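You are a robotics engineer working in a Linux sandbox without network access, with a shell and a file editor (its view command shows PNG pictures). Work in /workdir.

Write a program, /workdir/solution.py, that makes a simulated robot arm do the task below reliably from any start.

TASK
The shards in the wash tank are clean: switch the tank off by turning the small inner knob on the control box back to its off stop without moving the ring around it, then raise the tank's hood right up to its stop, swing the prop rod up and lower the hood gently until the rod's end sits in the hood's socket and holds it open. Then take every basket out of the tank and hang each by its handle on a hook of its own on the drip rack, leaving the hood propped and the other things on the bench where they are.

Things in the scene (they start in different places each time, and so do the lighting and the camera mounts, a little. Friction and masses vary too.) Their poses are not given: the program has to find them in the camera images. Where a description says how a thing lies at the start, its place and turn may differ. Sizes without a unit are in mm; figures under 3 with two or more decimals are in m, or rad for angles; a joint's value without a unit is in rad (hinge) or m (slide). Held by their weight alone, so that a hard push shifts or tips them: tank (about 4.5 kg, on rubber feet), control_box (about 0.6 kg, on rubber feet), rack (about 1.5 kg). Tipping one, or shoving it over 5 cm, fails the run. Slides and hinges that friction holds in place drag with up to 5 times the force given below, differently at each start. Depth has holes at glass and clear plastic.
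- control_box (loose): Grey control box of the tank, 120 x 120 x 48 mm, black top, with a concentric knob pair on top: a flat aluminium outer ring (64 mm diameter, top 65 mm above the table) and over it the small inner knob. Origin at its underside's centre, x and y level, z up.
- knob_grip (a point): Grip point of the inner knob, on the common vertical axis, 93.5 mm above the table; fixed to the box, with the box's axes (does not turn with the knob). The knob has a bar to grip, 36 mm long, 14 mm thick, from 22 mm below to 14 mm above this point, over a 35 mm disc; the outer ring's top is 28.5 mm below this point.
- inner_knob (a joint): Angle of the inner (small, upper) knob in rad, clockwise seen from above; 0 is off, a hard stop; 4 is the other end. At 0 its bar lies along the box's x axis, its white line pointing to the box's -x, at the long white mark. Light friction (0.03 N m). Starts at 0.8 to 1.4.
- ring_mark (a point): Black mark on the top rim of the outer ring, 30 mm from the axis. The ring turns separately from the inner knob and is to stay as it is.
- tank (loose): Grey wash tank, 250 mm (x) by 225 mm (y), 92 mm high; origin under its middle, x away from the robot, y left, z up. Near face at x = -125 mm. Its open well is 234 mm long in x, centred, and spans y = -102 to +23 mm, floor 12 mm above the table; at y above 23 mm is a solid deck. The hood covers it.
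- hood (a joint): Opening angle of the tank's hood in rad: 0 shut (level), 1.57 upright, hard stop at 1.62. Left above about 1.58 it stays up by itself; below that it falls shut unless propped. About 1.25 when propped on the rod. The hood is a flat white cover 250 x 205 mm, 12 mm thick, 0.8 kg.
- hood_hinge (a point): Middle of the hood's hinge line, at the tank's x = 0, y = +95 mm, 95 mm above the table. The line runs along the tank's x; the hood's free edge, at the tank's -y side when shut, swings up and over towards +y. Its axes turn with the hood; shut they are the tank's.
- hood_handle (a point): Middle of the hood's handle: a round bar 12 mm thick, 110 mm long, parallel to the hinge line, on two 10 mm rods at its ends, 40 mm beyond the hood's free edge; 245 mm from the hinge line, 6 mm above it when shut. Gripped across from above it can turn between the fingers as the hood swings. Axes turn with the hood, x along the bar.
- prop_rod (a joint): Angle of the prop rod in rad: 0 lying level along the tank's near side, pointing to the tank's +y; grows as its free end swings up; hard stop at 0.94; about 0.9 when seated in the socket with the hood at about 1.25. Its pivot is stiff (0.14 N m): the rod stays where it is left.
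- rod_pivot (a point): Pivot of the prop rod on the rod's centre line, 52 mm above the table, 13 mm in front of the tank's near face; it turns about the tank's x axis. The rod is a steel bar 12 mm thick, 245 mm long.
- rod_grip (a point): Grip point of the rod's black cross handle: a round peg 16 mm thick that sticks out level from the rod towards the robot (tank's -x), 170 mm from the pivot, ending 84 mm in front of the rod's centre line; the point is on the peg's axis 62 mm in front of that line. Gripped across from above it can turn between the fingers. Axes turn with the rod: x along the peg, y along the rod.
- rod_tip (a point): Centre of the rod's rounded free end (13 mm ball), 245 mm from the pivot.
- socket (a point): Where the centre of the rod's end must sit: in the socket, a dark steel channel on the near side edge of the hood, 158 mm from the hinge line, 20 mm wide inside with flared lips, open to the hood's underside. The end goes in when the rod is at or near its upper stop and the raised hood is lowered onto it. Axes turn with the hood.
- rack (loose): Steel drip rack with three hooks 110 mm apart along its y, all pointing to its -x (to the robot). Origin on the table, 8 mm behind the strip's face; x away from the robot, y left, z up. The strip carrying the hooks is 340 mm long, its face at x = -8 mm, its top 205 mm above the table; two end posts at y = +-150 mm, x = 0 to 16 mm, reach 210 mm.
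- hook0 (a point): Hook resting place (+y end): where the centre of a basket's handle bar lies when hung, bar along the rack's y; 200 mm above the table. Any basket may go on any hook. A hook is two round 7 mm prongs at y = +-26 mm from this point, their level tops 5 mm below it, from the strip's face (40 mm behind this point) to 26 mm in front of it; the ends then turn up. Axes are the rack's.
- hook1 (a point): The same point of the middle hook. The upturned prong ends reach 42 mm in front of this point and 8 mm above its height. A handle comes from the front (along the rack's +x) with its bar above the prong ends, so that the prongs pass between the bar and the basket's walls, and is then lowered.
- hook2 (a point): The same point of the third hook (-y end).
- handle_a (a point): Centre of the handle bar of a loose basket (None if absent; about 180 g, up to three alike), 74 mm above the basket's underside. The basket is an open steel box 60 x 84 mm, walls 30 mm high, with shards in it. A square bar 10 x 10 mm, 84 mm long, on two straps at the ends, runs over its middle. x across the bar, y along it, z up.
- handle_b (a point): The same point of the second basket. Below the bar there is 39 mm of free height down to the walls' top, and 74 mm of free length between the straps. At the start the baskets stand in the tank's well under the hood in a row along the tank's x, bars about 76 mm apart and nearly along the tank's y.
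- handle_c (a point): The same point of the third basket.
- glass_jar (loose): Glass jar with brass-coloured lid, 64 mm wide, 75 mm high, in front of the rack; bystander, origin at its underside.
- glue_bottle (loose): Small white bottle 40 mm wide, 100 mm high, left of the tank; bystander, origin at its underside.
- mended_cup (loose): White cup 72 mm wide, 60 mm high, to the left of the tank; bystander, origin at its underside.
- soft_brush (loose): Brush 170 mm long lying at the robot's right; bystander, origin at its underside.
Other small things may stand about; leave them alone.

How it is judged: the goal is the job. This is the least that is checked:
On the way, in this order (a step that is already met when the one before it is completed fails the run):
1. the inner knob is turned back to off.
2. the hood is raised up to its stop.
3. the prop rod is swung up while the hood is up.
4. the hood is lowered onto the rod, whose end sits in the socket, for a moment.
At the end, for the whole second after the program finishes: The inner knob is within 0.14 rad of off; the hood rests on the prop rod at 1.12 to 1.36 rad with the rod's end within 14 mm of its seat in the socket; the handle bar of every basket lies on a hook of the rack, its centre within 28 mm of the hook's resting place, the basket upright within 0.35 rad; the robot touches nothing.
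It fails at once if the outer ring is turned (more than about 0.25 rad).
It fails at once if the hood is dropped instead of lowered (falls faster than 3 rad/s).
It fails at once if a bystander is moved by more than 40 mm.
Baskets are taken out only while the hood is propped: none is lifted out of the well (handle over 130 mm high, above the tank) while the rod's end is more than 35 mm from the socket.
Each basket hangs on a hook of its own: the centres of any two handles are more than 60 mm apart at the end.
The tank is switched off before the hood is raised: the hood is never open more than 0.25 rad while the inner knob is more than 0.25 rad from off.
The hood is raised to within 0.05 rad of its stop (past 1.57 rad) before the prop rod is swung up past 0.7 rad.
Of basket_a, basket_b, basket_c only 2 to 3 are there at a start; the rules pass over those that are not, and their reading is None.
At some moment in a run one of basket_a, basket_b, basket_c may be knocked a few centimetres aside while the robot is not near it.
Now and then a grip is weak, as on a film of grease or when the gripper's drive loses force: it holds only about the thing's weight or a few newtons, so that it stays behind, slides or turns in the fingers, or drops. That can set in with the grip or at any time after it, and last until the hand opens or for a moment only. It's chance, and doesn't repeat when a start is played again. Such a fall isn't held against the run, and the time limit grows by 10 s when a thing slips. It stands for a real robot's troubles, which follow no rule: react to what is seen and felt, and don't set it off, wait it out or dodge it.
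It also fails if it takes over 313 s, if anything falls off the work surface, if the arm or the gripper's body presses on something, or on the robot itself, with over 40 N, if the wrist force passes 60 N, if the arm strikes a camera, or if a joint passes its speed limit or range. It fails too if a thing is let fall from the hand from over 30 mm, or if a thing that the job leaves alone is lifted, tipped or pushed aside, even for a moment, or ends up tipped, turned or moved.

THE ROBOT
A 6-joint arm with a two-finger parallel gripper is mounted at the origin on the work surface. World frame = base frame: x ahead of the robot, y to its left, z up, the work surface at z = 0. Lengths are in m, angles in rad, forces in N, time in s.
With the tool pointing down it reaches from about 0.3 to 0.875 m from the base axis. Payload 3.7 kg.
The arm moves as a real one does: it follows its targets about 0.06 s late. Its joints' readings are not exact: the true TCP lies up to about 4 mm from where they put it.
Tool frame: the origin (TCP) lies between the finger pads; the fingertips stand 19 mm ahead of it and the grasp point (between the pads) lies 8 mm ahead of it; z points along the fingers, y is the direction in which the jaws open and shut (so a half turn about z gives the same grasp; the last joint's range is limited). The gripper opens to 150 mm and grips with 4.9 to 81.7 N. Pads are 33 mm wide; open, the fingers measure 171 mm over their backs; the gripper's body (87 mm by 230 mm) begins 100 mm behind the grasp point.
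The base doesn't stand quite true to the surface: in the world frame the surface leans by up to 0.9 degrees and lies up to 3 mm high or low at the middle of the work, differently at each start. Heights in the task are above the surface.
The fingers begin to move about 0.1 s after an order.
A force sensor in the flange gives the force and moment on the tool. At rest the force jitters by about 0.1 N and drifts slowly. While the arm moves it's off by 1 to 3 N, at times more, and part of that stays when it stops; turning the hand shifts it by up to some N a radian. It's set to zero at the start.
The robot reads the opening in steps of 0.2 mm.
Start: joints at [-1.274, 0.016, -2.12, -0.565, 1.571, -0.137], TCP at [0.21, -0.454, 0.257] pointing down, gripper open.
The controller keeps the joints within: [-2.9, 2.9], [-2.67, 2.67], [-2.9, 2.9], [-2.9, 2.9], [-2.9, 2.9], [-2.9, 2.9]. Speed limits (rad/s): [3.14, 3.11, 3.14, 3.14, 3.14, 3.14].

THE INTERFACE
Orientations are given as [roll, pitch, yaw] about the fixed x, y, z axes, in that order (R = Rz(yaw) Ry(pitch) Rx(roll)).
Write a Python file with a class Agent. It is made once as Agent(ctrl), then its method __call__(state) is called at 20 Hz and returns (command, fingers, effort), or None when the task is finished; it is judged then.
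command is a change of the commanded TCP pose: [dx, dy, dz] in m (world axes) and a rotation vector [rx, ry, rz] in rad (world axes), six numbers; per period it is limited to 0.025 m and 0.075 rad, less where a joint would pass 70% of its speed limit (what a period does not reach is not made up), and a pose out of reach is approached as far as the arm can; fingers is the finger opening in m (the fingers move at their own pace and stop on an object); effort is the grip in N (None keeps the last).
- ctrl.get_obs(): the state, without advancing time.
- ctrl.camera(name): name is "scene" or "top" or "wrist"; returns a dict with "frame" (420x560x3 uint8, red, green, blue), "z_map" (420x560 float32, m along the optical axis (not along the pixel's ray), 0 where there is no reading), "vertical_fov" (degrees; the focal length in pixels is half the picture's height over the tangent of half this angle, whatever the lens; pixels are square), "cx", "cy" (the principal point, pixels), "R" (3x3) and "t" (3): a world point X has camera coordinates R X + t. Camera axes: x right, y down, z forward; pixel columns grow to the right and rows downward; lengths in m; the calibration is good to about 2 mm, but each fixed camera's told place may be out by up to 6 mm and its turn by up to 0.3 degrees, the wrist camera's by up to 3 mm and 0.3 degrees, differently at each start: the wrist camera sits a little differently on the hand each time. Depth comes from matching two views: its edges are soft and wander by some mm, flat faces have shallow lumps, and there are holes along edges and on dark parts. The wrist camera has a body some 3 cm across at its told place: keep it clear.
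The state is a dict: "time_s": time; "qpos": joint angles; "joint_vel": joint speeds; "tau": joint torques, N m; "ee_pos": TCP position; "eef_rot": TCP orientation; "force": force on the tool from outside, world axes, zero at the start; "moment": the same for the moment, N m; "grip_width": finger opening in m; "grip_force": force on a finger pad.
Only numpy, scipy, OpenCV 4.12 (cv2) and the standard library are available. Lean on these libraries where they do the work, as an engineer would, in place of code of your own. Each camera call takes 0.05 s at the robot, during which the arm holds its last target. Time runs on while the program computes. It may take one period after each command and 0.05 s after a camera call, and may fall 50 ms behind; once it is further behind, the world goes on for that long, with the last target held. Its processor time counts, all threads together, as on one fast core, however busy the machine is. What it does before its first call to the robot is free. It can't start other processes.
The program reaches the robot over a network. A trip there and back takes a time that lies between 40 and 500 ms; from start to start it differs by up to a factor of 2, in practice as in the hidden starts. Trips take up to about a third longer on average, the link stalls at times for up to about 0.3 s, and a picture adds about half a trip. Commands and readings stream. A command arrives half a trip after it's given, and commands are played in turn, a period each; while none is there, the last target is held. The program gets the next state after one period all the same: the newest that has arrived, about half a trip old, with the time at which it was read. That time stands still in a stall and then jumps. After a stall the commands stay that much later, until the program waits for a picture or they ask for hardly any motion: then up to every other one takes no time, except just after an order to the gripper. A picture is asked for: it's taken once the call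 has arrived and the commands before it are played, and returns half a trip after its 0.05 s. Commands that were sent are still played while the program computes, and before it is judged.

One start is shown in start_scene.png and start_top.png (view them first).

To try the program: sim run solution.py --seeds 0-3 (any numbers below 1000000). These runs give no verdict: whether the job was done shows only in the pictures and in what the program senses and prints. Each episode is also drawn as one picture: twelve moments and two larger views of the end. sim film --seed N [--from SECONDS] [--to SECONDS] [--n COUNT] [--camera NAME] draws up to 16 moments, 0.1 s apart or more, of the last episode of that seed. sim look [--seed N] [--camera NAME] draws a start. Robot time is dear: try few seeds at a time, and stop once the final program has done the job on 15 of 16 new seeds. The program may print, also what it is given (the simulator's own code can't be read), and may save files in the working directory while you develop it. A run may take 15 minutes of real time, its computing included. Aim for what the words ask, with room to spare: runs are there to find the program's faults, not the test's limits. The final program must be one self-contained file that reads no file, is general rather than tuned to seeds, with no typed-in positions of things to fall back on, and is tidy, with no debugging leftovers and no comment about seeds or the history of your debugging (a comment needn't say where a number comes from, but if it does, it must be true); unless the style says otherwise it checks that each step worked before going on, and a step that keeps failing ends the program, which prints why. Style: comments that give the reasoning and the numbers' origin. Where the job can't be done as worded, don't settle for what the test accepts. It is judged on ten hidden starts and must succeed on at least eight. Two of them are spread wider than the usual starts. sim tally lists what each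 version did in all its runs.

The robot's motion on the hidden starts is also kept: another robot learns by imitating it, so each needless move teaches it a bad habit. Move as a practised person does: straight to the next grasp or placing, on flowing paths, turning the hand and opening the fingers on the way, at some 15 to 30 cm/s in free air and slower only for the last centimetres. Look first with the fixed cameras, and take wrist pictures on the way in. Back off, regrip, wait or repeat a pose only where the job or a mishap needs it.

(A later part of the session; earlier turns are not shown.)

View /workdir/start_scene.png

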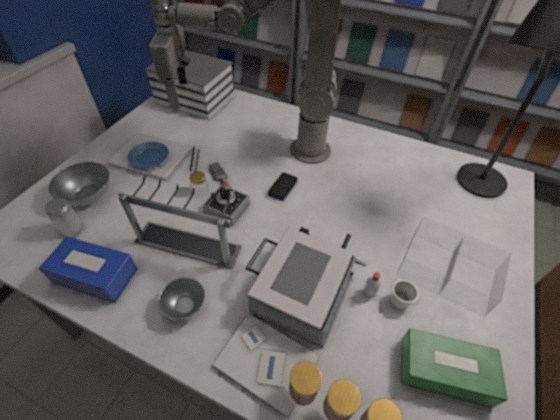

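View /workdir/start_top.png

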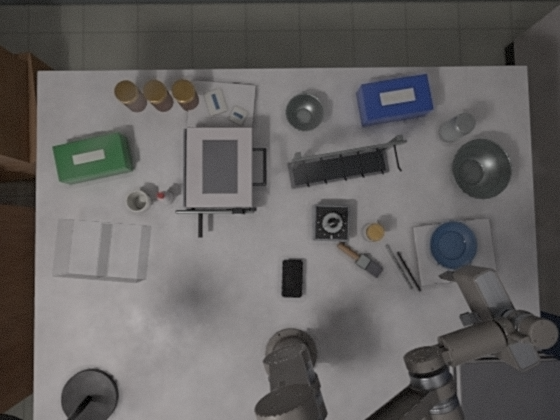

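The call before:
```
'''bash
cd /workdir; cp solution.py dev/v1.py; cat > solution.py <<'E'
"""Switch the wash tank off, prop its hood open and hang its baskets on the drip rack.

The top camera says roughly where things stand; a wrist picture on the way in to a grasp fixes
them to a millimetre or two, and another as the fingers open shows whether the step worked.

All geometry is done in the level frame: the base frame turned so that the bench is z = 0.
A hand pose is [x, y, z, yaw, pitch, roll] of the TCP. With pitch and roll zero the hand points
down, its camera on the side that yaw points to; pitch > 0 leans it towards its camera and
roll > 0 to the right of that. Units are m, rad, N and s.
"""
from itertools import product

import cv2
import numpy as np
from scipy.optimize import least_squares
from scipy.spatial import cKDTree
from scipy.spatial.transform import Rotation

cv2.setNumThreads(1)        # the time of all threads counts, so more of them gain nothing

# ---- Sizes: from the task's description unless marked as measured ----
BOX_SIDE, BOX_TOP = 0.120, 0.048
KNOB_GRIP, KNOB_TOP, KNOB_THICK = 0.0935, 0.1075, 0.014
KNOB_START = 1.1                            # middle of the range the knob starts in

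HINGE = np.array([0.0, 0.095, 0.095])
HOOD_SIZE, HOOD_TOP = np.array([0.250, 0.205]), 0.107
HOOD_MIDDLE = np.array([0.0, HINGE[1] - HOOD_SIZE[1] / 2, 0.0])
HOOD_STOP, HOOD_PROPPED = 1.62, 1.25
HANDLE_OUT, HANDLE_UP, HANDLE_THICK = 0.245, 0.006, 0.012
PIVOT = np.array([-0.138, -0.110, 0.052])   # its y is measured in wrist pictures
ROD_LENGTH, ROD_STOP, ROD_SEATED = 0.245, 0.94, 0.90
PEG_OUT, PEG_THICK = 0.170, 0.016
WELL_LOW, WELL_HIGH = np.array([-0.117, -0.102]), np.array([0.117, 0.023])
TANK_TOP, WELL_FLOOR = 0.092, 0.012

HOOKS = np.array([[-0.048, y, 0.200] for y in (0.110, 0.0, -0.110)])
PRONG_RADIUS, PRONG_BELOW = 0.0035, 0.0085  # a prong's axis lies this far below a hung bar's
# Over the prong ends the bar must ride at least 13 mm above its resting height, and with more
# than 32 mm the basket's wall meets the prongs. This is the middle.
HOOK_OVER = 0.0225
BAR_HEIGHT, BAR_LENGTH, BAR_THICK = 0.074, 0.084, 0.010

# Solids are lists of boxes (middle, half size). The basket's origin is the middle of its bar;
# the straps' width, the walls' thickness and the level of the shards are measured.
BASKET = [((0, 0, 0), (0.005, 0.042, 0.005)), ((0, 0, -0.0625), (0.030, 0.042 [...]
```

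    """The box's frame (its yaw up to quarter turns) and the heading of the knob's bar, or None."""
    top, edge = view.plateau(view.inside(guess, (-0.09, -0.09, 0.03), (0.09, 0.09, 0.07)),
                             guess.origin[2] + BOX_TOP)
    if len(edge) < 80:
        return None
    guess, edge = upright((*guess.origin[:2], top - BOX_TOP), guess.yaw), thinned(edge, 400)

    def residuals(p):       # p[3] takes up how far the depth's soft edge shifts the outline
        return box_distance(guess.moved((p[0], p[1], 0), p[2]).local(edge)[:, :2], 0, BOX_SIDE / 2) - p[3]

    p, share = robust_fit(residuals, 4)
    box = guess.moved((p[0], p[1], 0), p[2])
    bar = view.inside(box, (-0.026, -0.026, KNOB_TOP - 0.006), (0.026, 0.026, KNOB_TOP + 0.006))
    if share < 0.6 or bar.sum() < 60:
        return None
    bar = view.on_plane(filled(bar, 3), box.origin[2] + KNOB_TOP)[:, :2]
    direction = np.linalg.eigh(np.cov(bar.T))[1][:, 1]
    return box, np.arctan2(direction[1], direction[0])


def fit_tank(view, guess):
    """The tank's frame from the outline of the shut hood and from its handle, or None."""
    top, edge = view.plateau(view.inside(guess, (-0.15, -0.13, 0.08), (0.15, 0.12, 0.13)),
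                             guess.origin[2] + HOOD_TOP)
    guess = upright((*guess.origin[:2], top - HOOD_TOP), guess.yaw)
    handle = view.points[view.inside(guess, (-0.08, -0.175, 0.097), (0.08, -0.125, 0.115))]
    if len(edge) < 100 or len(handle) < 60:
        return None
    edge, handle = thinned(edge, 400), thinned(handle, 300)
    bar = np.array([[hood_point(0, x=-0.055), hood_point(0, x=0.055)]])
    ends = np.array([[hood_point(0, HOOD_SIZE[1], x=x), hood_point(0, x=x)] for x in (-0.055, 0.055)])

    def residuals(p):       # p[3] as in fit_box
        tank = guess.moved((p[0], p[1], 0), p[2])
        return np.r_[box_distance(tank.local(edge)[:, :2], HOOD_MIDDLE[:2], HOOD_SIZE / 2) - p[3],
                     np.minimum(line_distance(tank.local(handle), bar) - HANDLE_THICK / 2,
                                line_distance(tank.local(handle), ends) - 0.005)]

    p, share = robust_fit(residuals, 4)
    return guess.moved((p[0], p[1], 0), p[2]) if share > 0.6 else None


def fit_rack(view, guess):
    """The rack's frame from its prongs and the front and top of its strip, or None."""
    points = view.points[view.solid() & view.inside(guess, (-0.105, -0.19, 0.178), (0.012, 0.19, 0.220))]
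    if len(points) < 300:
        return None
    points = thinned(points, 600)

    def residuals(p):
        # The strip is modelled as a deep block, so that its face cannot be taken for its back.
        local = guess.moved(p[:3], p[3]).local(points)
        return np.minimum(line_distance(local, PRONGS) - PRONG_RADIUS,
                          box_distance(local, (0.042, 0, 0.155), (0.05, 0.17, 0.05)))

    p, share = robust_fit(residuals, 4)
    rack = guess.moved(p[:3], p[3])
    on_prongs = line_distance(rack.local(points), PRONGS) < PRONG_RADIUS + 0.002
    in_front = rack.local(points)[:, 0] < -0.015
    return rack if share > 0.6 and (on_prongs & in_front).sum() > 20 else None


def fit_swung_bar(view, tank, point_at, angles, span, thickness):
    """Find a round bar that lies along the tank's x within `span` and swings along point_at(angle).

    Returns its angle and how far it lies off that arc (in the level frame), or None.
    """
    points = tank.local(view.points[view.solid() & view.inside(tank, (span[0], -0.2, 0.03), (span[1], 0.2, 0.4))])
    arc = point_at(angles)
    gap, nearest = cKDTree(arc[:, 1:]).query(points[:, 1:], distance_upper_bound=0.016)
    seen = np.isfinite(gap)
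    if seen.sum() < 60:
        return None
    start = arc[int(np.median(nearest[seen])), 1:]
    points = thinned(points[seen, 1:], 400)
    points = points[np.linalg.norm(points - start, axis=1) < 0.02]
    if len(points) < 30:
        return None
    start = np.median(points, 0) - [0, thickness / 2]       # the camera sees the bar's top
    p, share = robust_fit(lambda p: np.linalg.norm(points - start - p, axis=1) - thickness / 2, 2)
    i = np.linalg.norm(arc[:, 1:] - start - p, axis=1).argmin()
    return (angles[i], tank.axes @ np.r_[0, start + p - arc[i, 1:]]) if share > 0.6 else None


def fit_handle(view, tank):
    return fit_swung_bar(view, tank, hood_point, np.arange(1.0, 1.7, 0.002), (-0.045, 0.045), HANDLE_THICK)


def fit_peg(view, tank):
    return fit_swung_bar(view, tank, rod_point, np.arange(-0.05, 1.0, 0.003), (-0.215, -0.155), PEG_THICK)


def register_basket(view, points, basket, scales=(0.008, 0.005, 0.003, 0.003, 0.002, 0.002, 0.002)):
    """Refine a basket's frame by point-to-plane ICP against its faces that the camera can see.

    Returns (score, frame): the share of the points explained less the share of the basket that
    the camera sees through.
    """
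    facing = ((basket.local(view.camera.origin) - BASKET_SKIN) * BASKET_NORMALS).sum(1) > 0
    skin, normals = BASKET_SKIN[facing], BASKET_NORMALS[facing]
    tree, pivot = cKDTree(skin), BASKET_BOUNDS.mean(0)
    damping = np.diag([1, 1, 1, 0.03 ** 2, 0.03 ** 2, 0.03 ** 2]) * 0.002 * len(points)
    for scale in scales:
        local = basket.local(points)
        gap, i = tree.query(local)
        weight = 1 / (1 + (gap / scale) ** 2)
        terms = np.c_[normals[i], np.cross(local - pivot, normals[i])] * weight[:, None]
        misfit = ((local - skin[i]) * normals[i]).sum(1) * weight
        step = np.linalg.solve(terms.T @ terms + damping, terms.T @ misfit)
        turn = Rotation.from_rotvec(step[3:]).as_matrix()
        basket = basket @ Frame(pivot + step[:3] - turn @ pivot, turn)
    return np.mean(tree.query(basket.local(points))[0] < 0.0035) - view.sees_past(basket.world(skin)), basket


def fit_basket(view, guess, margin):
    """A basket's frame if one lies within about `margin` of the guess, else None."""
    points = view.points[view.solid() & view.inside(guess, BASKET_BOUNDS[0] - [margin, margin, -0.004],
                                                    BASKET_BOUNDS[1] + margin)]
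    if len(points) < 400:
        return None
    score, basket = register_basket(view, thinned(points, 600), guess)
    return basket if score > 0.45 else None


def search_basket(view, points):
    """The frame of a basket that lies any way up and on which most of the points lie, or None."""
    few, tried = thinned(points, 150), []
    for roll, pitch, yaw in product(np.arange(-3, 4) * 0.5, np.arange(-3, 3) * np.pi / 6 + np.pi / 6 * 0,
                                    np.arange(12) * np.pi / 6):
        pass
    for tilt, count in ((0, 1), (0.55, 3), (1.1, 6), (1.57, 6), (2.1, 6)):
        # The basket looks the same after half a turn, so its tilt's direction spans just that.
        for towards, yaw in product(np.arange(count) * np.pi / count, np.arange(12 if tilt else 6) * np.pi / 6):
            axes = Rotation.from_euler('zyz', [towards, tilt, yaw]).as_matrix()
            facing = BASKET_NORMALS @ axes.T @ (view.camera.origin - few.mean(0))
            middle = np.average(BASKET_SKIN, 0, facing.clip(0))
            tried.append(register_basket(view, few, Frame(few.mean(0) - axes @ middle, axes),
                                         (0.02, 0.015, 0.01, 0.007, 0.005, 0.003)))
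    tried.sort(key=lambda result: -result[0])
    score, basket = max((register_basket(view, thinned(points, 600), basket) for _, basket in tried[:10]),
                        key=lambda result: result[0])
    return basket if score > 0.45 else None


def baskets_in_well(view, tank):
    """Frames of the baskets that stand upright in the well, nearest to the robot first."""
    top = WELL_FLOOR + BAR_HEIGHT + BAR_THICK / 2
    tops = view.inside(tank, (*WELL_LOW + 0.005, top - 0.007), (*WELL_HIGH - 0.005, top + 0.007))
    count, labels, stats, _ = cv2.connectedComponentsWithStats(grown(tops, 2).astype(np.uint8))
    baskets = []
    for label in 1 + np.flatnonzero(stats[1:, cv2.CC_STAT_AREA] > 400):
        points = view.points[tops & (labels == label)].astype(float)
        direction = np.linalg.eigh(np.cov(points[:, :2].T))[1][:, 1]
        yaw = tank.yaw + wrap(np.arctan2(-direction[0], direction[1]) - tank.yaw, np.pi)
        bar = upright(np.median(points, 0), yaw)
        ends = np.percentile(bar.local(points)[:, 1], [1, 99])
        if ends[1] - ends[0] > 0.6 * BAR_LENGTH:
            baskets.append(upright(bar.world((0, ends.mean(), -BAR_THICK / 2)), yaw))
    return sorted(baskets, key=lambda basket: tank.local(basket.origin)[0])


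def heaps(points):
    """Middles of the basket-sized heaps among the points, largest first."""
    plan, found = Plan(points), []
    taken = (plan.height > 0).astype(np.float32)
    while True:
        _, area, _, (col, row) = cv2.minMaxLoc(cv2.boxFilter(taken, -1, (17, 17), normalize=False))
        if area < 40:       # a basket covers 200 cells upright and 90 on its end
            return found
        window = np.s_[max(row - 12, 0):row + 13, max(col - 12, 0):col + 13]
        rows, cols = np.nonzero(taken[window])
        found.append(plan.places(rows + window[0].start, cols + window[1].start).mean(0))
        taken[window] = 0


# ======================================================================== the robot

class Agent:
    """The job is a generator that yields one command per period."""

    def __init__(self, ctrl):
        self.ctrl = ctrl
        self.job = self.do_job()
        self.opening, self.effort = 0.15, 20.0
        self.hood, self.rod = 0.0, 0.0      # angles
        self.hung = set()                   # numbers of the hooks that carry a basket

    def __call__(self, state):
        self.state = state
        try:
            return next(self.job, None)
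        except StepFailed as reason:
            print(f'Stopped: {reason}.')
            return None

    def do_job(self):
        self.look_round()
        yield from self.switch_off()
        yield from self.raise_hood()
        yield from self.prop_hood()
        yield from self.hang_baskets()
        self.say(f'done, {len(self.hung)} baskets hang on the rack')

    def say(self, news):
        print(f"{self.state['time_s']:5.1f} s: {news}")

    # ---- sensing

    def look_round(self):
        """Level the frame, calibrate the wrist camera on the fingers and find the things."""
        pictures = {name: self.ctrl.camera(name) for name in ('top', 'scene', 'wrist')}
        cameras = {name: camera_frame(picture) for name, picture in pictures.items()}
        self.state = self.ctrl.get_obs()
        tool = self.tool_in_base()
        self.told_mount = tool.inverse() @ cameras['wrist']
        error = mount_error(View(pictures['wrist'], self.told_mount), self.state['grip_width'])
        self.mount = Frame(self.told_mount.origin - error, self.told_mount.axes)
        cameras['wrist'] = tool @ self.mount

        # Each camera's turn is out by up to 0.3 degrees, independently, so their slopes are
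        # averaged. Only the wrist camera gives the height as the arm itself reckons it.
        planes = {name: bench_plane(View(pictures[name], cameras[name])) for name in pictures}
        x, y, _ = tool.origin
        self.level = levelling(np.mean(list(planes.values()), 0), (x, y, planes['wrist'] @ (x, y, 1)))
        self.fixed = {name: levelling(planes[name], (0, 0, planes[name][2])) @ cameras[name]
                      for name in ('top', 'scene')}
        self.pose = self.felt_pose()

        self.first_picture = pictures['top']
        view = View(pictures['top'], self.fixed['top'])
        points = view.points[view.valid]
        radius = np.hypot(points[:, 0], points[:, 1])
        self.box, self.tank, self.rack = survey(points[(radius > 0.2) & (radius < 0.95) & (points[:, 0] > 0.15)])

    def tool_in_base(self):
        return Frame(self.state['ee_pos'], Rotation.from_euler('xyz', self.state['eef_rot']).as_matrix())

    def felt_pose(self):
        return hand_pose(self.level @ self.tool_in_base())

    def look(self):
        """A wrist picture without the hand in it."""
        picture = self.ctrl.camera('wrist')
        self.state = self.ctrl.get_obs()
        self.hand = self.level @ camera_frame(picture) @ self.told_mount.inverse()
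        view = View(picture, self.hand @ self.mount)
        view.hide(self.hand, HAND[:1] + fingers(self.state['grip_width']), 0.003)
        # The controller drops what it cannot do in a period; take that up if it has happened.
        lost = self.felt_pose() - self.pose
        if np.linalg.norm(lost * POSE_METRIC) > 0.008 and np.abs(self.state['joint_vel']).max() < 0.1:
            self.pose = self.pose + lost
        return view

    def look_for(self, name, fit, *args):
        """The result of fit(view, *args); the depth's holes differ from picture to picture."""
        for _ in range(3):
            self.view = self.look()
            found = fit(self.view, *args)
            if found:
                return found
        raise StepFailed(f'the wrist camera does not show {name}')

    def hook_frame(self, hook, shift=(0, 0, 0)):
        return upright(self.rack.world(HOOKS[hook] + shift), self.rack.yaw)

    def obstacles(self):
        return np.vstack([self.rack.world(RACK_OUTLINE), self.tank.world(tank_outline(self.hood, self.rod)),
                          *[self.hook_frame(hook).world(BASKET_OUTLINE) for hook in self.hung]])

    def over_well(self, points, margin=0.0):
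        local = self.tank.local(points)[..., :2]
        return np.all((local > WELL_LOW - margin) & (local < WELL_HIGH + margin), -1)

    def ground(self):
        """The bench as the first picture showed it, less the shut hood and the lying rod."""
        view = View(self.first_picture, self.fixed['top'])
        points = view.points[view.solid() & (view.height < 0.16)]
        moved = np.vstack([self.tank.world(tank_outline(0, 0)), self.rack.world(RACK_OUTLINE)])
        return Plan(points[np.isinf(cKDTree(moved).query(points, distance_upper_bound=0.025)[0])])

    def loose_points(self, view, ground, slack):
        """The view's points that lie on nothing that belongs there, given its `slack` sideways."""
        points = view.points[view.solid() & (view.height > 0.008) & (view.height < 0.215)].astype(float)
        floor = cv2.dilate(ground.height, np.ones((5, 5), np.uint8))[ground.cells(points)]
        local = self.tank.local(points)
        on_tank = box_distance(local[:, :2], (-0.01, 0), (0.135, 0.1125)) < slack
        floor[on_tank] = np.where(local[on_tank, 1] > WELL_HIGH[1] - slack, np.inf, TANK_TOP)     # the hood's side
        floor[self.over_well(points, -slack)] = WELL_FLOOR
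        loose = (points[:, 2] > floor + 0.008) & (np.hypot(points[:, 0], points[:, 1]) < 0.9) & (points[:, 0] > 0.1)
        for hook in self.hung:
            loose &= box_distance(self.hook_frame(hook).local(points), BASKET_BOUNDS.mean(0),
                                  np.ptp(BASKET_BOUNDS, axis=0) / 2) > 0.02
        points = points[loose]
        return points[cKDTree(self.obstacles()).query(points)[0] > 0.008 + slack]

    # ---- moving

    def command(self, pose):
        turn = Rotation.from_matrix(hand_axes(pose) @ hand_axes(self.pose).T).as_rotvec()
        shift, self.pose = pose[:3] - self.pose[:3], pose
        return np.r_[shift @ self.level.axes, turn @ self.level.axes], self.opening, self.effort

    def hold(self, seconds):
        for _ in range(round(seconds / PERIOD)):
            yield self.command(self.pose)

    def follow(self, path, speed=CRUISE, landing=None, stop_if=None, give=None):
        """Move along the path, shifted by give(). Returns False if stop_if() cut it short."""
        poses = timed(np.vstack([self.pose, path]), speed, landing)
        for i, pose in enumerate(poses):
            if stop_if and stop_if():
                braking = sample(poses, i - 1 + np.cumsum([0.75, 0.5, 0.25]), np.arange(len(poses)))
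                for slower in braking:
                    yield self.command(slower + (give() if give else 0))
                return False
            yield self.command(pose + (give() if give else 0))
        return True

    def close_in(self, approach, grasp):
        yield from self.follow(rounded([self.pose, approach, grasp]), landing=LANDING)

    def route(self, leave, arrive, load=None, straight_out=0.4):
        """The shortest flowing path out through the `leave` poses and in through `arrive`.

        Where the direct way passes too near the rack or the tank it is bent up or aside.
        `load` is the frame of a carried basket in the tool frame.
        """
        first, last = [self.pose, *leave], list(arrive)
        run = last[0] - first[-1]
        aside = np.r_[-run[1], run[0], 0, 0, 0, 0] / max(np.hypot(*run[:2]), 1e-6)
        bends = [first[-1] + share * run + side * aside + rise * UP for share, side, rise in
                 product((0.2, 0.5, 0.8), (0, -0.04, 0.04, -0.08, 0.08, -0.15, 0.15), (0, 0.03, 0.06, 0.12))]
        options = sorted((first + [bend] + last for bend in bends), key=lambda way: path_length(np.array(way))[-1])
        points = self.obstacles()

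        def room(poses):
            gap = clearance(poses, points, HAND + fingers(self.opening))
            high = points[points[:, 2] > TANK_TOP + 0.02]       # the straight lift clears the rim
            return min(gap, clearance(poses, high, BASKET_BULK, load)) if load else gap

        def option(corners):
            # The ends are left out: there the hand is meant to be close to something.
            path = rounded(corners, straight_out)
            length = path_length(path)
            ends = min(0.05, length[-1] / 2), max(length[-1] - 0.035, length[-1] / 2)
            return path, sample(path, np.linspace(*ends, int(length[-1] / 0.025) + 2), length), room

        return first_clear(map(option, [first + last] + options), 0.014, 'get to its next place')

    def grip(self, thickness, effort):
        """Close on a thing; returns whether it is between the pads."""
        self.opening, self.effort = 0.0, effort
        for _ in range(round(2.0 / PERIOD)):        # enough for the slowest link and a stall
            yield self.command(self.pose)
            if self.lost(thickness) or (self.state['grip_width'] < thickness + 0.002 and self.state['grip_force'] > 1):
                break
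        return abs(self.state['grip_width'] - thickness) < 0.004

    def lost(self, thickness):
        return self.state['grip_width'] < thickness - 0.004

    def release(self, opening):
        self.opening = opening
        yield from self.hold(0.2)       # the fingers start after 0.1 s and part at 0.18 m/s

    def swing(self, arc, thickness, speed, landing):
        """Lead a gripped bar along an arc of poses. Returns False if it slipped out.

        The true arc lies up to some mm from this one, and the arm resists with 4 to 7 N/mm
        (measured), enough to tip the tank. The hinge pulls the hand onto the true arc, so the
        felt offset across the path is fed back into the command. Being a position, it needs
        neither the drifting force sensor nor a quick link; a gain below one keeps it from
        wandering when the bar slides.
        """
        line = arc[:, :3]
        tangents = np.gradient(line, axis=0)
        tangents /= np.linalg.norm(tangents, axis=1, keepdims=True)
        shift = np.zeros(6)

        def give():
            offsets = self.felt_pose()[:3] - line
            i = np.linalg.norm(offsets, axis=1).argmin()
            across = offsets[i] - tangents[i] * (offsets[i] @ tangents[i])
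            shift[:3] += 0.35 * (0.85 * np.clip(across, -0.008, 0.008) - shift[:3])
            return shift

        yield from self.follow(arc, speed, landing, lambda: self.lost(thickness), give)
        return not self.lost(thickness)

    # ---- the knob

    def switch_off(self):
        self.opening = 0.045            # more than the bar's diagonal
        yaw = self.box.yaw - KNOB_START
        # Hovering a little behind the knob keeps the fingers from hiding the box.
        hover = grasp_pose(upright(self.box.origin, yaw).world((-0.02, 0, KNOB_GRIP + 0.085)), yaw, 0, 0, 0.011)
        yield from self.follow(self.route([], [hover]))
        box, heading = self.look_for('the control box', fit_box, self.box)

        # What the top camera was out by at the box, it is out by for the tank and the rack too.
        shift = (box.origin - self.box.origin) * [1, 1, 0]
        self.tank, self.rack = self.tank.moved(shift), self.rack.moved(shift)
        self.fixed['top'].origin += shift
        # Of the square's four directions only one gives the knob an angle it can start at.
        heading = yaw + wrap(heading - yaw, np.pi)
        angle = KNOB_START + wrap(box.yaw - heading - KNOB_START, np.pi / 2)
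        self.box = upright(box.origin, heading + angle)

        for _ in range(TRIES):
            turn = self.knob_turn(angle)
            yield from self.close_in(turn[0] + 0.045 * UP, turn[0])
            # 14 N across the 33 mm pads turns with up to 0.45 N m, three times the worst drag.
            if (yield from self.grip(KNOB_THICK, 14)):
                yield from self.follow(turn, 0.22, (0.015, 0.07))
            yield from self.release(0.045)
            self.box, heading = self.look_for('the knob', fit_box, self.box)
            angle = wrap(self.box.yaw - heading, np.pi)
            self.say(f'the knob is at {angle:.2f} rad')
            if angle < 0.07:
                return
        raise StepFailed('the knob does not turn to off')

    def knob_turn(self, angle):
        """Poses that turn the knob from `angle` onto its stop.

        The hand's body rides at the height of the rack's prongs, so when the rack is near the
        hand grips higher or leans away. The last 0.02 rad allow for the error in the box's yaw.
        """
        yaws = self.box.yaw + np.linspace(-angle, 0.02, 12)
        rack = self.rack.world(RACK_OUTLINE)

        def option(lean):
            rise, pitch, roll = lean
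            turn = grasp_pose(self.box.world((0, 0, KNOB_GRIP + rise)), yaws, pitch, roll, 0.011)
            return (turn, np.vstack([turn, turn[[0, -1]] + 0.04 * UP]),
                    lambda poses: clearance(poses, rack, HAND + fingers(self.opening)))

        # Pitch leaves the pads flat on the bar; roll does not, so it is the last resort.
        leans = sorted(product((0, 0.006, 0.011), (0, -0.15, 0.15, -0.3, 0.3, -0.45, 0.45), (0, -0.07, 0.07)),
                       key=lambda lean: np.abs(lean) @ (20, 1, 6))
        return first_clear(map(option, leans), 0.012, 'turn the knob')

    # ---- the hood and its rod

    def hood_arc(self, start, end, offset=0.0, lean=0.0):
        """Poses with the handle deep between the pads, where it can roll some mm either way.

        Low down the hand leans over the hood by `lean`, to lift its body's end past the rack.
        """
        angles = np.linspace(start, end, 100)
        return grasp_pose(self.tank.world(hood_point(angles)) + offset, self.tank.yaw, 0,
                          -lean * np.clip(1.2 - angles, 0, 1), FINGERTIP)

    def raise_hood(self):
        rack = self.rack.world(RACK_OUTLINE)
        lean = first_clear(((lean, self.hood_arc(0, HOOD_STOP, lean=lean)[::5],
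                             lambda poses: clearance(poses, rack, HAND)) for lean in (0.26, 0.42, 0.58)),
                           0.016, "grip the hood's handle")
        leave = [self.pose + 0.08 * UP]
        for _ in range(TRIES):
            self.opening = 0.034        # puts one finger in the middle of the 34 mm behind the bar
            hover = backed_off(self.hood_arc(0, 0, lean=lean)[0], 0.085)
            hover[:3] -= 0.03 * self.tank.axes[:, 0]
            yield from self.follow(self.route(leave, [hover]))
            self.tank = self.look_for('the shut hood', fit_tank, self.tank)
            arc = self.hood_arc(0, HOOD_STOP, lean=lean)
            yield from self.close_in(backed_off(arc[0], 0.05), arc[0])
            if (yield from self.grip(HANDLE_THICK, 15)):
                yield from self.swing(arc, HANDLE_THICK, 0.2, (0.012, 0.04))
            if (yield from self.leave_hood_up()):
                return
            self.say('the hood slipped from the fingers')
            leave = [backed_off(self.pose, 0.03)]
        raise StepFailed('the hood keeps slipping from the fingers')

    def leave_hood_up(self):
        """Let go of the hood once it is seen at its stop. Returns False if it is not up."""
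        for _ in range(TRIES):
            found = fit_handle(self.look(), self.tank)
            if abs(self.state['grip_width'] - HANDLE_THICK) > 0.004:
                break
            if found and found[0] > HOOD_STOP - 0.015:
                break
            if found:       # still short: the rest of the way, but no more than the hand can be out
                short = min(HOOD_STOP - found[0], 0.04) * HANDLE_OUT
                yield from self.follow([self.pose + np.r_[short * self.tank.axes[:, 1], 0, 0, 0]], 0.04)
        else:
            raise StepFailed('the hood is not seen to reach its stop')
        yield from self.release(0.034)
        if not found or found[0] < 1.59:
            return False
        self.hood, self.handle_offset = found
        self.say(f'the hood is up at {self.hood:.3f} rad')
        return True

    def prop_hood(self):
        for _ in range(TRIES):
            yield from self.raise_rod()
            if (yield from self.lower_hood()):
                return
        raise StepFailed("the rod's end does not find the socket")

    def peg_arc(self, start, end, offset, lean):
        angles = np.linspace(start, end, 60)
        return grasp_pose(self.tank.world(rod_point(angles, front=0.064)) + offset, self.tank.yaw, *lean, FINGERTIP)

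    def raise_rod(self):
        # The hand leans away from the raised hood, which its camera would otherwise strike.
        points = self.tank.world(tank_outline(self.hood, 0))
        lean = first_clear(((lean, self.peg_arc(0, ROD_STOP, 0, lean)[::6], lambda poses: clearance(poses, points, HAND))
                            for lean in product((-0.1, -0.04, 0.0), (0.26, 0.4))), 0.012, "grip the rod's peg")
        self.opening = 0.04
        hover = backed_off(self.peg_arc(self.rod, self.rod, 0, lean)[0], 0.08)
        lift = self.pose + 0.055 * UP
        yield from self.follow(self.route([lift, np.r_[hover[:2], lift[2], hover[3:]]], [hover], straight_out=0.5))
        self.rod, offset = self.look_for("the rod's peg", fit_peg, self.tank)
        for _ in range(TRIES):
            # The peg rolls up to 7 mm (radius times angle) along a pad and so lags by 0.03 rad.
            arc = self.peg_arc(self.rod, ROD_STOP + 0.02, offset, lean)
            yield from self.close_in(backed_off(arc[0], 0.045), arc[0])
            if (yield from self.grip(PEG_THICK, 15)):
                yield from self.swing(arc, PEG_THICK, 0.2, (0.010, 0.05))
            yield from self.release(0.04)
            self.rod, offset = self.look_for("the rod's peg", fit_peg, self.tank)
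            self.say(f'the rod is at {self.rod:.3f} rad')
            if self.rod > ROD_SEATED - 0.01:
                return
        raise StepFailed('the rod does not swing up')

    def lower_hood(self):
        """Lower the hood onto the rod. If the rod does not hold it, raise it again and return False."""
        self.opening = 0.034
        # The hand stops 2 mm short of pressing the hood on; opening, a finger lets it down the rest.
        arc = self.hood_arc(self.hood, HOOD_PROPPED, self.handle_offset)
        lift = self.pose + (arc[0, 2] + 0.04 - self.pose[2]) * UP
        yield from self.follow(self.route([lift], [arc[0] + 0.06 * UP, arc[0]]), landing=LANDING)
        for _ in range(TRIES):
            if (yield from self.grip(HANDLE_THICK, 12)):
                break
            yield from self.release(0.034)
            arc = self.hood_arc(self.look_for("the hood's handle", fit_handle, self.tank)[0], HOOD_PROPPED,
                                self.handle_offset)
            yield from self.close_in(arc[0] + 0.04 * UP, arc[0])
        else:
            raise StepFailed("the fingers keep missing the hood's handle")
        yield from self.swing(arc, HANDLE_THICK, 0.12, (0.020, 0.035))
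        yield from self.release(0.034)
        # An unpropped hood would follow the opening finger, 11 mm or 0.045 rad further down.
        angle, offset = self.look_for("the hood's handle", fit_handle, self.tank)
        self.say(f'the hood rests at {angle:.3f} rad')
        if abs(angle - HOOD_PROPPED) < 0.025:
            self.hood, self.rod = angle, ROD_SEATED
            return True
        yield from self.grip(HANDLE_THICK, 15)
        yield from self.swing(self.hood_arc(HOOD_PROPPED, HOOD_STOP, offset), HANDLE_THICK, 0.12, (0.012, 0.04))
        if not (yield from self.leave_hood_up()):
            raise StepFailed('the hood slipped after it had missed the rod')
        return False

    # ---- the baskets

    def hang_baskets(self):
        """Work through the places where a basket is thought to be, adding one after each mishap."""
        places, count, mishaps = [self.tank.world((0, -0.04, 0))], 0, 0
        troubled = False
        leave = [self.pose + 0.06 * UP]
        while places and len(self.hung) < len(HOOKS):
            if mishaps > 2 * TRIES:
                raise StepFailed('a basket keeps escaping')
            place = places.pop(0)
            view = yield from self.look_at(place, leave)
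            standing = baskets_in_well(view, self.tank) if self.over_well(place, 0.03) else []
            basket = self.find_stray(view, place, standing) if troubled or not standing else None
            if standing:
                basket = basket or standing.pop(0)
                places = [p for p in places if not self.over_well(p)] + [b.origin for b in standing]
            count = min(max(count, len(self.hung) + len(places) + bool(basket)), len(HOOKS))
            left_at = (yield from self.take_to_rack(basket, view)) if basket else None
            troubled = basket is None or left_at is not None
            mishaps += troubled
            if left_at is not None:
                places.insert(0, left_at)
            leave = [self.pose + 0.06 * UP] if basket else []
            if basket is None or not places:
                yield from self.follow(leave or [self.pose])
                leave, places = [], self.leftovers(count) + places

    def leftovers(self, count):
        """Check the hooks with the fixed cameras; returns the places of baskets still to hang."""
        views = [View(self.ctrl.camera(name), camera) for name, camera in self.fixed.items()]
        hand = hand_frame(self.pose)
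        for view in views:
            view.hide(hand, HAND + fingers(self.opening), 0.012)
        self.hung = {hook for hook in self.hung if any(
            (view.solid() & view.inside(self.hook_frame(hook), (-0.045, -0.04, -0.08), (0.03, 0.04, -0.035))).sum() > 25
            for view in views)}
        ground = self.ground()
        places = heaps(self.loose_points(views[0], ground, 0.01))
        if len(self.hung) >= count:
            return [place for place in places if self.over_well(place)]
        places = places or heaps(self.loose_points(views[1], ground, 0.02))
        if not places:
            raise StepFailed('a basket is missing and no camera shows it')
        return places

    def look_at(self, place, leave):
        """Go to hover over a place with the fingers across the well's bars; returns the view."""
        self.opening = 0.032            # the fingers' backs stay within a basket's own width
        if self.over_well(place, 0.03):
            x = np.clip(self.tank.local(place)[0], -0.08, 0.08)
            hover = grasp_pose(self.tank.world((x, -0.05, 0.185)), self.tank.yaw - np.pi / 2, BASKET_LEAN, 0, 0.016)
        else:
            points = self.obstacles()
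            hovers = (np.r_[upright((*place[:2], height), self.pose[3]).world((ahead, 0, 0)), self.pose[3], pitch, 0]
                      for height in (0.25, 0.29) for pitch, ahead in ((0.1, -0.03), (BASKET_LEAN, 0.02), (0.45, 0.07)))
            hover = first_clear(((pose, pose[None], lambda poses: clearance(poses, points, HAND + fingers(0.032)))
                                 for pose in hovers), 0.02, 'look for a basket')
        yield from self.follow(self.route(leave, [hover]))
        return self.look()

    def find_stray(self, view, place, standing):
        """The frame of the basket nearest to `place` that is not one of those standing in the well."""
        points = self.loose_points(view, self.ground(), 0.005)
        for basket in standing:
            points = points[np.min([box_distance(basket.local(points), *box) for box in BASKET_BULK], 0) > 0.006]
        for middle in sorted(heaps(points), key=lambda middle: np.linalg.norm((middle - place)[:2]))[:2]:
            basket = search_basket(view, points[np.linalg.norm((points - middle)[:, :2], axis=1) < 0.07])
            if basket:
                self.say(f'found a basket at {basket.origin.round(3)}, tilted by {basket.tilt:.2f} rad')
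                return basket
        return None

    def choose_grip(self, basket, view):
        """How to take a basket: (its frame, the tool frame within that, the thickness gripped).

        A grip across the bar with the hand within 0.45 rad of the basket's upright can hang it.
        A basket that has fallen over is taken at a steeper angle, or by its two ends, to stand it up.
        """
        near = view.points[view.solid() & (np.linalg.norm(view.points - basket.origin, axis=2) < 0.2)]
        near = thinned(near, 5000)
        near = near[np.min([box_distance(basket.local(near), *box) for box in BASKET_BULK], 0) > 0.008]
        points = self.obstacles()
        grips = [((0, 0, -PRONG_BELOW), -np.pi / 2, pitch, BAR_THICK)
                 for pitch in (0, 0.15, -0.15, 0.3, -0.3, 0.45, -0.45, 0.8, -0.8, 1.2, -1.2)]
        grips += [((0, 0, -0.047), 0, pitch, BAR_LENGTH) for pitch in (0.4, -0.4, 0.75, -0.75, 1.0, -1.0, 1.3, -1.3)]
        options = []
        for half_turn, (point, yaw, pitch, thickness) in product((0, np.pi), grips):
            frame = basket @ upright((0, 0, 0), half_turn)
            grip = hand_frame(grasp_pose(point, yaw, pitch, 0, 0.008))
            hand = frame @ grip
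            lean, pose = np.pi - hand.tilt, hand_pose(hand)
            if lean < 0.95:
                hangs = thickness == BAR_THICK and abs(pitch) < 0.5
                cost = (abs(pitch - BASKET_LEAN) if hangs else 3 + abs(pitch)) + 2 * max(lean - 0.5, 0)
                options.append((cost + 0.3 * abs(pose[3] - self.pose[3]), (frame, grip, thickness), pose))

        def option(entry):
            _, choice, pose = entry
            open_fingers = fingers(choice[2] + 0.022)
            # The fingers need only 4 mm of room, a quarter of what the body is given.
            return (choice, np.array([pose, backed_off(pose, 0.04), pose + 0.05 * UP, pose + 0.1 * UP]),
                    lambda poses: min(clearance(poses, points, HAND), clearance(poses[:2], near, HAND),
                                      4 * clearance(poses[:2], near, open_fingers)))

        return first_clear(map(option, sorted(options, key=lambda entry: entry[0])), 0.016, 'grip a basket')

    def take_to_rack(self, basket, view):
        """Hang a basket on a free hook. Returns None, or the place where it was left instead."""
        basket, grip, thickness = self.choose_grip(basket, view)
        grasp = hand_pose(basket @ grip)
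        self.opening = thickness + 0.022
        if self.over_well(basket.origin) and basket.tilt < 0.1:
            yield from self.close_in(grasp + 0.06 * UP, grasp)
        else:
            yield from self.follow(self.route([], [backed_off(grasp, 0.08), grasp], None), 0.2, LANDING)
        if not (yield from self.grip(thickness, 30)):
            self.say('the fingers missed a basket')
            yield from self.release(thickness + 0.022)
            return basket.origin

        free = [hook for hook in range(len(HOOKS)) if hook not in self.hung]
        caught = [hook for hook in free if np.all(np.abs(self.hook_frame(hook).local(basket.origin)) < (0.045, 0.03, 0.025))]
        if caught:      # it fell onto the prongs askew and only needs setting straight
            return (yield from self.set_on_hook(caught[0], grip, self.pose + 0.015 * UP))
        if not self.can_hang(grip) or thickness != BAR_THICK:
            return (yield from self.stand_up(grip, thickness))

        # It waits 45 mm before the prong ends, where one picture shows both them and the basket.
        hook = free[0]
        front = hand_pose(self.hook_frame(hook, (-0.088, 0, HOOK_OVER)) @ grip)
        lift = grasp + (HOOKS[hook, 2] + HOOK_OVER + 0.01 - basket.origin[2]) * UP

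        def failing():      # a grip that goes slack over the basket's place is better made afresh
            slack = self.state['grip_force'] < self.effort / 3 and np.hypot(*(self.pose - grasp)[:2]) < 0.01
            return slack or self.lost(BAR_THICK)

        if not (yield from self.follow(self.route([lift], [front], grip.inverse(), 0.6), stop_if=failing)):
            return (yield from self.after_slip(grasp, basket.origin))
        view = self.look()
        if self.lost(BAR_THICK):
            return (yield from self.after_slip(grasp, basket.origin))
        held = self.basket_in_hand(view, grip)
        view.hide(held, BASKET_BULK, 0.006)
        self.rack = fit_rack(view, self.rack) or self.look_for('the rack', fit_rack, self.rack)
        grip = held.inverse() @ self.hand
        if not self.can_hang(grip):
            self.say('a basket has shifted in the fingers')
            return (yield from self.stand_up(grip, BAR_THICK))
        return (yield from self.set_on_hook(hook, grip, hand_pose(self.hook_frame(hook, (-0.06, 0, HOOK_OVER)) @ grip)))

    @staticmethod
    def off_middle(grip):
        """How far from the bar's middle the fingers pass the level of the prongs."""
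        return grip.origin[1] - (grip.origin[2] + PRONG_BELOW) * grip.axes[1, 2] / grip.axes[2, 2]

    def can_hang(self, grip):
        """The fingers have 5 mm of play between the prongs and the straps 7 mm outside them."""
        return np.pi - grip.tilt < 0.55 and abs(self.off_middle(grip)) < 0.008

    def basket_in_hand(self, view, grip):
        """The carried basket's frame as seen: it can only slide and turn in the pads' plane."""
        for turn in (0, -0.3, 0.3, -0.6, 0.6):
            guess = self.hand @ grip.inverse() @ Frame((0, 0, 0), Rotation.from_euler('x', turn).as_matrix())
            seen = fit_basket(view, guess, 0.016)
            if seen:
                _, y, z, _, pitch, _ = hand_pose(seen.inverse() @ self.hand)
                return self.hand @ hand_frame(np.array([0, y, z, -np.pi / 2, pitch, 0])).inverse()
        raise StepFailed('the wrist camera does not show the basket in the hand')

    def set_on_hook(self, hook, grip, first):
        """Pass the bar over the prong ends by way of the pose `first`, lower it, let go and check."""
        aside = -self.off_middle(grip) / 2
        over, rest = (hand_pose(self.hook_frame(hook, (0, aside, z)) @ grip) for z in (HOOK_OVER, 0.0005))
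        yield from self.follow(rounded([self.pose, first, over, rest], straight_in=0.3), 0.16, (0.008, 0.05))
        yield from self.release(0.032)
        seen = fit_basket(self.look(), self.hook_frame(hook), 0.02)
        if seen:
            offset = self.hook_frame(hook).local(seen.origin)
            self.say(f'a basket hangs {(offset * 1000).round()} mm from hook {hook}, tilted by {seen.tilt:.2f} rad')
            if np.linalg.norm(offset) < 0.02 and abs(offset[2]) < 0.005 and seen.tilt < 0.2:
                self.hung.add(hook)
                return None
        return self.hook_frame(hook, (-0.04, 0, 0)).origin

    def after_slip(self, grasp, home):
        """Returns where a basket is after the grip on it failed; one still held is put back."""
        if self.lost(BAR_THICK):
            self.say('a basket slipped from the fingers')
            return self.felt_pose()[:3] if np.hypot(*(self.felt_pose() - grasp)[:2]) > 0.02 else home
        self.say('the grip on a basket went slack')
        self.effort = 8     # so that the pads slide if the basket has sunk in them and lands early
        yield from self.follow([grasp], 0.15, LANDING)
        yield from self.release(0.032)
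        return home

    def stand_up(self, grip, thickness):
        """Set the held basket down on a free patch of bench, to be gripped afresh; returns where."""
        ground = self.ground()
        busy = grown(cv2.medianBlur(ground.height, 3) > 0.007, 1) | ~filled(ground.height > 0, 4)
        busy[ground.cells(self.obstacles())] = True
        room = cv2.distanceTransform((~busy).astype(np.uint8), cv2.DIST_L2, 5) * CELL
        spots = ground.places(*(4 * np.argwhere(room[::4, ::4] > 0.07).T)) * [1, 1, 0]
        spots = spots[np.argsort(np.linalg.norm(spots - self.pose[:3], axis=1))][:200]
        points = np.vstack([self.obstacles(), ground.places(*np.nonzero(ground.height > 0.02))[::5]])
        # The hand leans 0.8 rad at most. The basket may keep the rest of its tilt, up to 0.5 rad:
        # set on its edge it settles upright, as it balances only at about 1 rad.
        _, _, _, yaw, pitch, _ = hand_pose(grip)
        tilted = hand_frame(np.array([0, 0, 0, yaw, np.clip(pitch, -0.8, 0.8), 0])) @ grip.inverse()
        corners = tilted.world(list(product(*BASKET_BOUNDS.T)))
        rest = Frame(-np.r_[tilted.origin[:2], corners[:, 2].min() - 0.002], np.eye(3)) @ tilted @ grip

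        def option(choice):
            spot, turn = choice
            pose = hand_pose(upright(spot, self.pose[3] - yaw + turn) @ rest)
            return (pose, np.array([pose, backed_off(pose, 0.06), pose + 0.1 * UP, pose + 0.17 * UP]),
                    lambda poses: clearance(poses, points, HAND + fingers(thickness + 0.03)))

        pose = first_clear(map(option, product(spots, (0, 0.8, -0.8, 1.6, -1.6, 2.4, -2.4))), 0.015, 'set a basket down')
        lift = np.r_[self.pose[:2], max(self.pose[2], 0.21), self.pose[3:]]
        path = self.route([lift], [np.r_[pose[:2], 0.21, pose[3:]], pose], grip.inverse(), 0.6)
        if not (yield from self.follow(path, 0.2, (0.015, 0.04), lambda: self.lost(thickness))):
            self.say('a basket slipped from the fingers')
            return self.felt_pose()[:3]
        yield from self.release(thickness + 0.03)
        yield from self.follow([backed_off(pose, 0.06)])
        self.say('set a basket down to grip it afresh')
        return (hand_frame(pose) @ grip.inverse()).origin
E
python3 - <<'E'
s=open('/workdir/solution.py').read()
a=s.index("    for roll, pitch, yaw in product(np.arange(-3, 4)"); b=s.index("    for tilt, count in ((0, 1)")
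s=s[:a]+s[b:]
s=s.replace("        # The hand stops 2 mm short of pressing the hood on; opening, a finger lets it down the rest.\n","")
open('/workdir/solution.py','w').write(s)
E
sed -i 's/setattr(a,n,S.Frame(\*f))/setattr(a,n,S.upright(*f))/' dev/rp.py
python3 - <<'E'
import sys,time; sys.path.insert(0,'/workdir/dev')
from rp import *
t=time.time(); log,pics,a,view=load('c3ad'); print(time.time()-t, a.mount.origin-a.told_mount.origin,[(f.origin,f.yaw) for f in (a.box,a.tank,a.rack)])
def T(n,f):
    t=time.time(); r=f(); d=time.time()-t
    if isinstance(r,S.Frame): r2=(r.origin,round(r.yaw,3),round(r.tilt,3))
    else: r2=r
    print(n,r2,'%.0f ms'%(d*1e3)); return r
for i in (6,9): v=view(i); T('handle',lambda:S.fit_handle(v,a.tank))
for i in (7,8): v=view(i); T('peg',lambda:S.fit_peg(v,a.tank))
a.hood,a.rod=1.25,.9
for i in (10,13,16):
    v=T('view',lambda:view(i)); a.pose=a.felt_pose()
    bs=S.baskets_in_well(v,a.tank)
    for b in bs: print(b.origin,b.yaw); r=T('  fit',lambda:S.fit_basket(v,b,.008)); print('  ',b.local(r.origin))
    g=T('grip',lambda:a.choose_grip(bs[0],v)); print(S.hand_pose(g[1]))
    T('stray',lambda:a.find_stray(v,bs[0].origin,bs[1:]))
grip=S.hand_frame(S.grasp_pose((0,0,0),-np.pi/2,.3,0,.016))
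for i in (11,14,17):
    v=view(i)
    if i<17:
        h=T('inhand',lambda:a.basket_in_hand(v,grip)); print(S.hand_pose(h.inverse()@a.hand),S.hand_pose(grip)); v.hide(h,S.BASKET_BULK,.006)
    a.rack=T('rack',lambda:S.fit_rack(v,a.rack))
rack=a.rack
for i,h in ((12,0),(15,1),(18,2)):
    v=view(i); a.rack=rack; r=T('hung',lambda:S.fit_basket(v,a.hook_frame(h),.02)); r and print(a.hook_frame(h).local(r.origin))
a.ctrl.i=19; a.hung={0,1,2}; a.pose=a.felt_pose()+.05*S.UP; a.opening=.032; T('left',lambda:a.leftovers(3)); print(a.hung)
E
```

```text
0.22284913063049316 [-0.0012  0.0001 -0.0004] [(array([ 0.425, -0.12 ,  0.   ]), np.float64(0.3999999999999997)), (array([0.6144, 0.2025, 0.    ]), np.float64(0.07999999999999965)), (array([ 0.61, -0.28,  0.  ]), np.float64(-0.06000000000000022))]
handle (np.float64(1.6180000000000005), array([ 0.    , -0.0001, -0.0001])) 5 ms
handle (np.float64(1.2480000000000002), array([-0.    ,  0.0003, -0.0007])) 5 ms
peg (np.float64(0.004000000000000045), array([-0.    ,  0.0006,  0.0001])) 4 ms
peg (np.float64(0.8890000000000008), array([ 0.    , -0.0004, -0.0008])) 4 ms
view <solution.View object at 0x7fc3e0348a50> 4 ms
[0.5464 0.1522 0.0874] 0.12983511976010592
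  fit (array([0.5453, 0.1534, 0.0874]), np.float64(0.129), np.float64(0.002)) 5 ms
   [-0.0009  0.0014 -0.    ]
[0.6195 0.1681 0.0877] 0.0969121051768486
  fit (array([0.6181, 0.1684, 0.0874]), np.float64(0.094), np.float64(0.018)) 5 ms
   [-0.0013  0.0004 -0.0003]
[0.6986 0.1669 0.088 ] 0.11033419515352766
  fit (array([0.6991, 0.1676, 0.0877]), np.float64(0.11), np.float64(0.016)) 6 ms
   [ 0.0006  0.0007 -0.0003]
grip (<solution.Frame object at 0x7fc3e0378d10>, <solution.Frame object at 0x7fc3e0378e90>, 0.01) 17 ms
[ 0.     -0.0048  0.0014 -1.5708  0.45   -0.    ]
 27.5 s: found a basket at [0.545 0.153 0.087], tilted by 0.00 rad
stray (array([0.5454, 0.1534, 0.0873]), np.float64(-3.011), np.float64(0.002)) 547 ms
view <solution.View object at 0x7fc3e0832a80> 4 ms
[0.6188 0.168  0.0877] 0.0850935182438383
  fit (array([0.6184, 0.1685, 0.0874]), np.float64(0.102), np.float64(0.022)) 5 ms
   [-0.0004  0.0005 -0.0003]
[0.6984 0.1668 0.0881] 0.11081816790269665
  fit (array([0.6995, 0.1678, 0.0877]), np.float64(0.111), np.float64(0.004)) 5 ms
   [ 0.0013  0.0009 -0.0003]
grip (<solution.Frame object at 0x7fc3e0020b90>, <solution.Frame object at 0x7fc3e0022210>, 0.01) 13 ms
[ 0.     -0.0033  0.002  -1.5708  0.3    -0.    ]
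 35.4 s: found a basket at [0.618 0.168 0.087], tilted by 0.02 rad
stray (array([0.6183, 0.1685, 0.0874]), np.float64(0.106), np.float64(0.021)) 514 ms
view <solution.View object at 0x7fc3e001c4b0> 4 ms
[0.6995 0.1675 0.0883] 0.100698492071489
  fit (array([0.6992, 0.1679, 0.088 ]), np.float64(0.119), np.float64(0.023)) 5 ms
   [-0.0003  0.0005 -0.0004]
grip (<solution.Frame object at 0x7fc3e006f650>, <solution.Frame object at 0x7fc3e037ba10>, 0.01) 13 ms
[ 0.     -0.0033  0.002  -1.5708  0.3    -0.    ]
 44.1 s: found a basket at [0.699 0.168 0.088], tilted by 0.03 rad
stray (array([0.6987, 0.1679, 0.088 ]), np.float64(0.123), np.float64(0.027)) 538 ms
inhand (array([ 0.4768, -0.1712,  0.2244]), np.float64(-0.059), np.float64(0.002)) 5 ms
[ 0.     -0.002   0.0041 -1.5708  0.2962  0.    ] [ 0.     -0.0009  0.0029 -1.5708  0.3    -0.    ]
rack (array([ 0.6086, -0.2853,  0.0009]), np.float64(-0.07), np.float64(0.0)) 34 ms
inhand (array([ 0.4592, -0.2684,  0.2239]), np.float64(-0.131), np.float64(0.006)) 5 ms
[ 0.     -0.0015  0.0037 -1.5708  0.2929  0.    ] [ 0.     -0.0009  0.0029 -1.5708  0.3    -0.    ]
rack (array([ 0.6091, -0.2858,  0.0009]), np.float64(-0.073), np.float64(0.0)) 28 ms
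rack (array([ 0.6096, -0.2857,  0.001 ]), np.float64(-0.073), np.float64(0.0)) 24 ms
hung (array([ 0.568 , -0.1718,  0.2006]), np.float64(-0.139), np.float64(0.012)) 6 ms
[-0.0018  0.0006 -0.0004]
hung (array([ 0.5547, -0.2813,  0.2006]), np.float64(-0.098), np.float64(0.014)) 5 ms
[-0.0071  0.0004 -0.0004]
hung None 5 ms
left [array([0.6944, 0.1529, 0.0443])] 71 ms
{0, 1}
```

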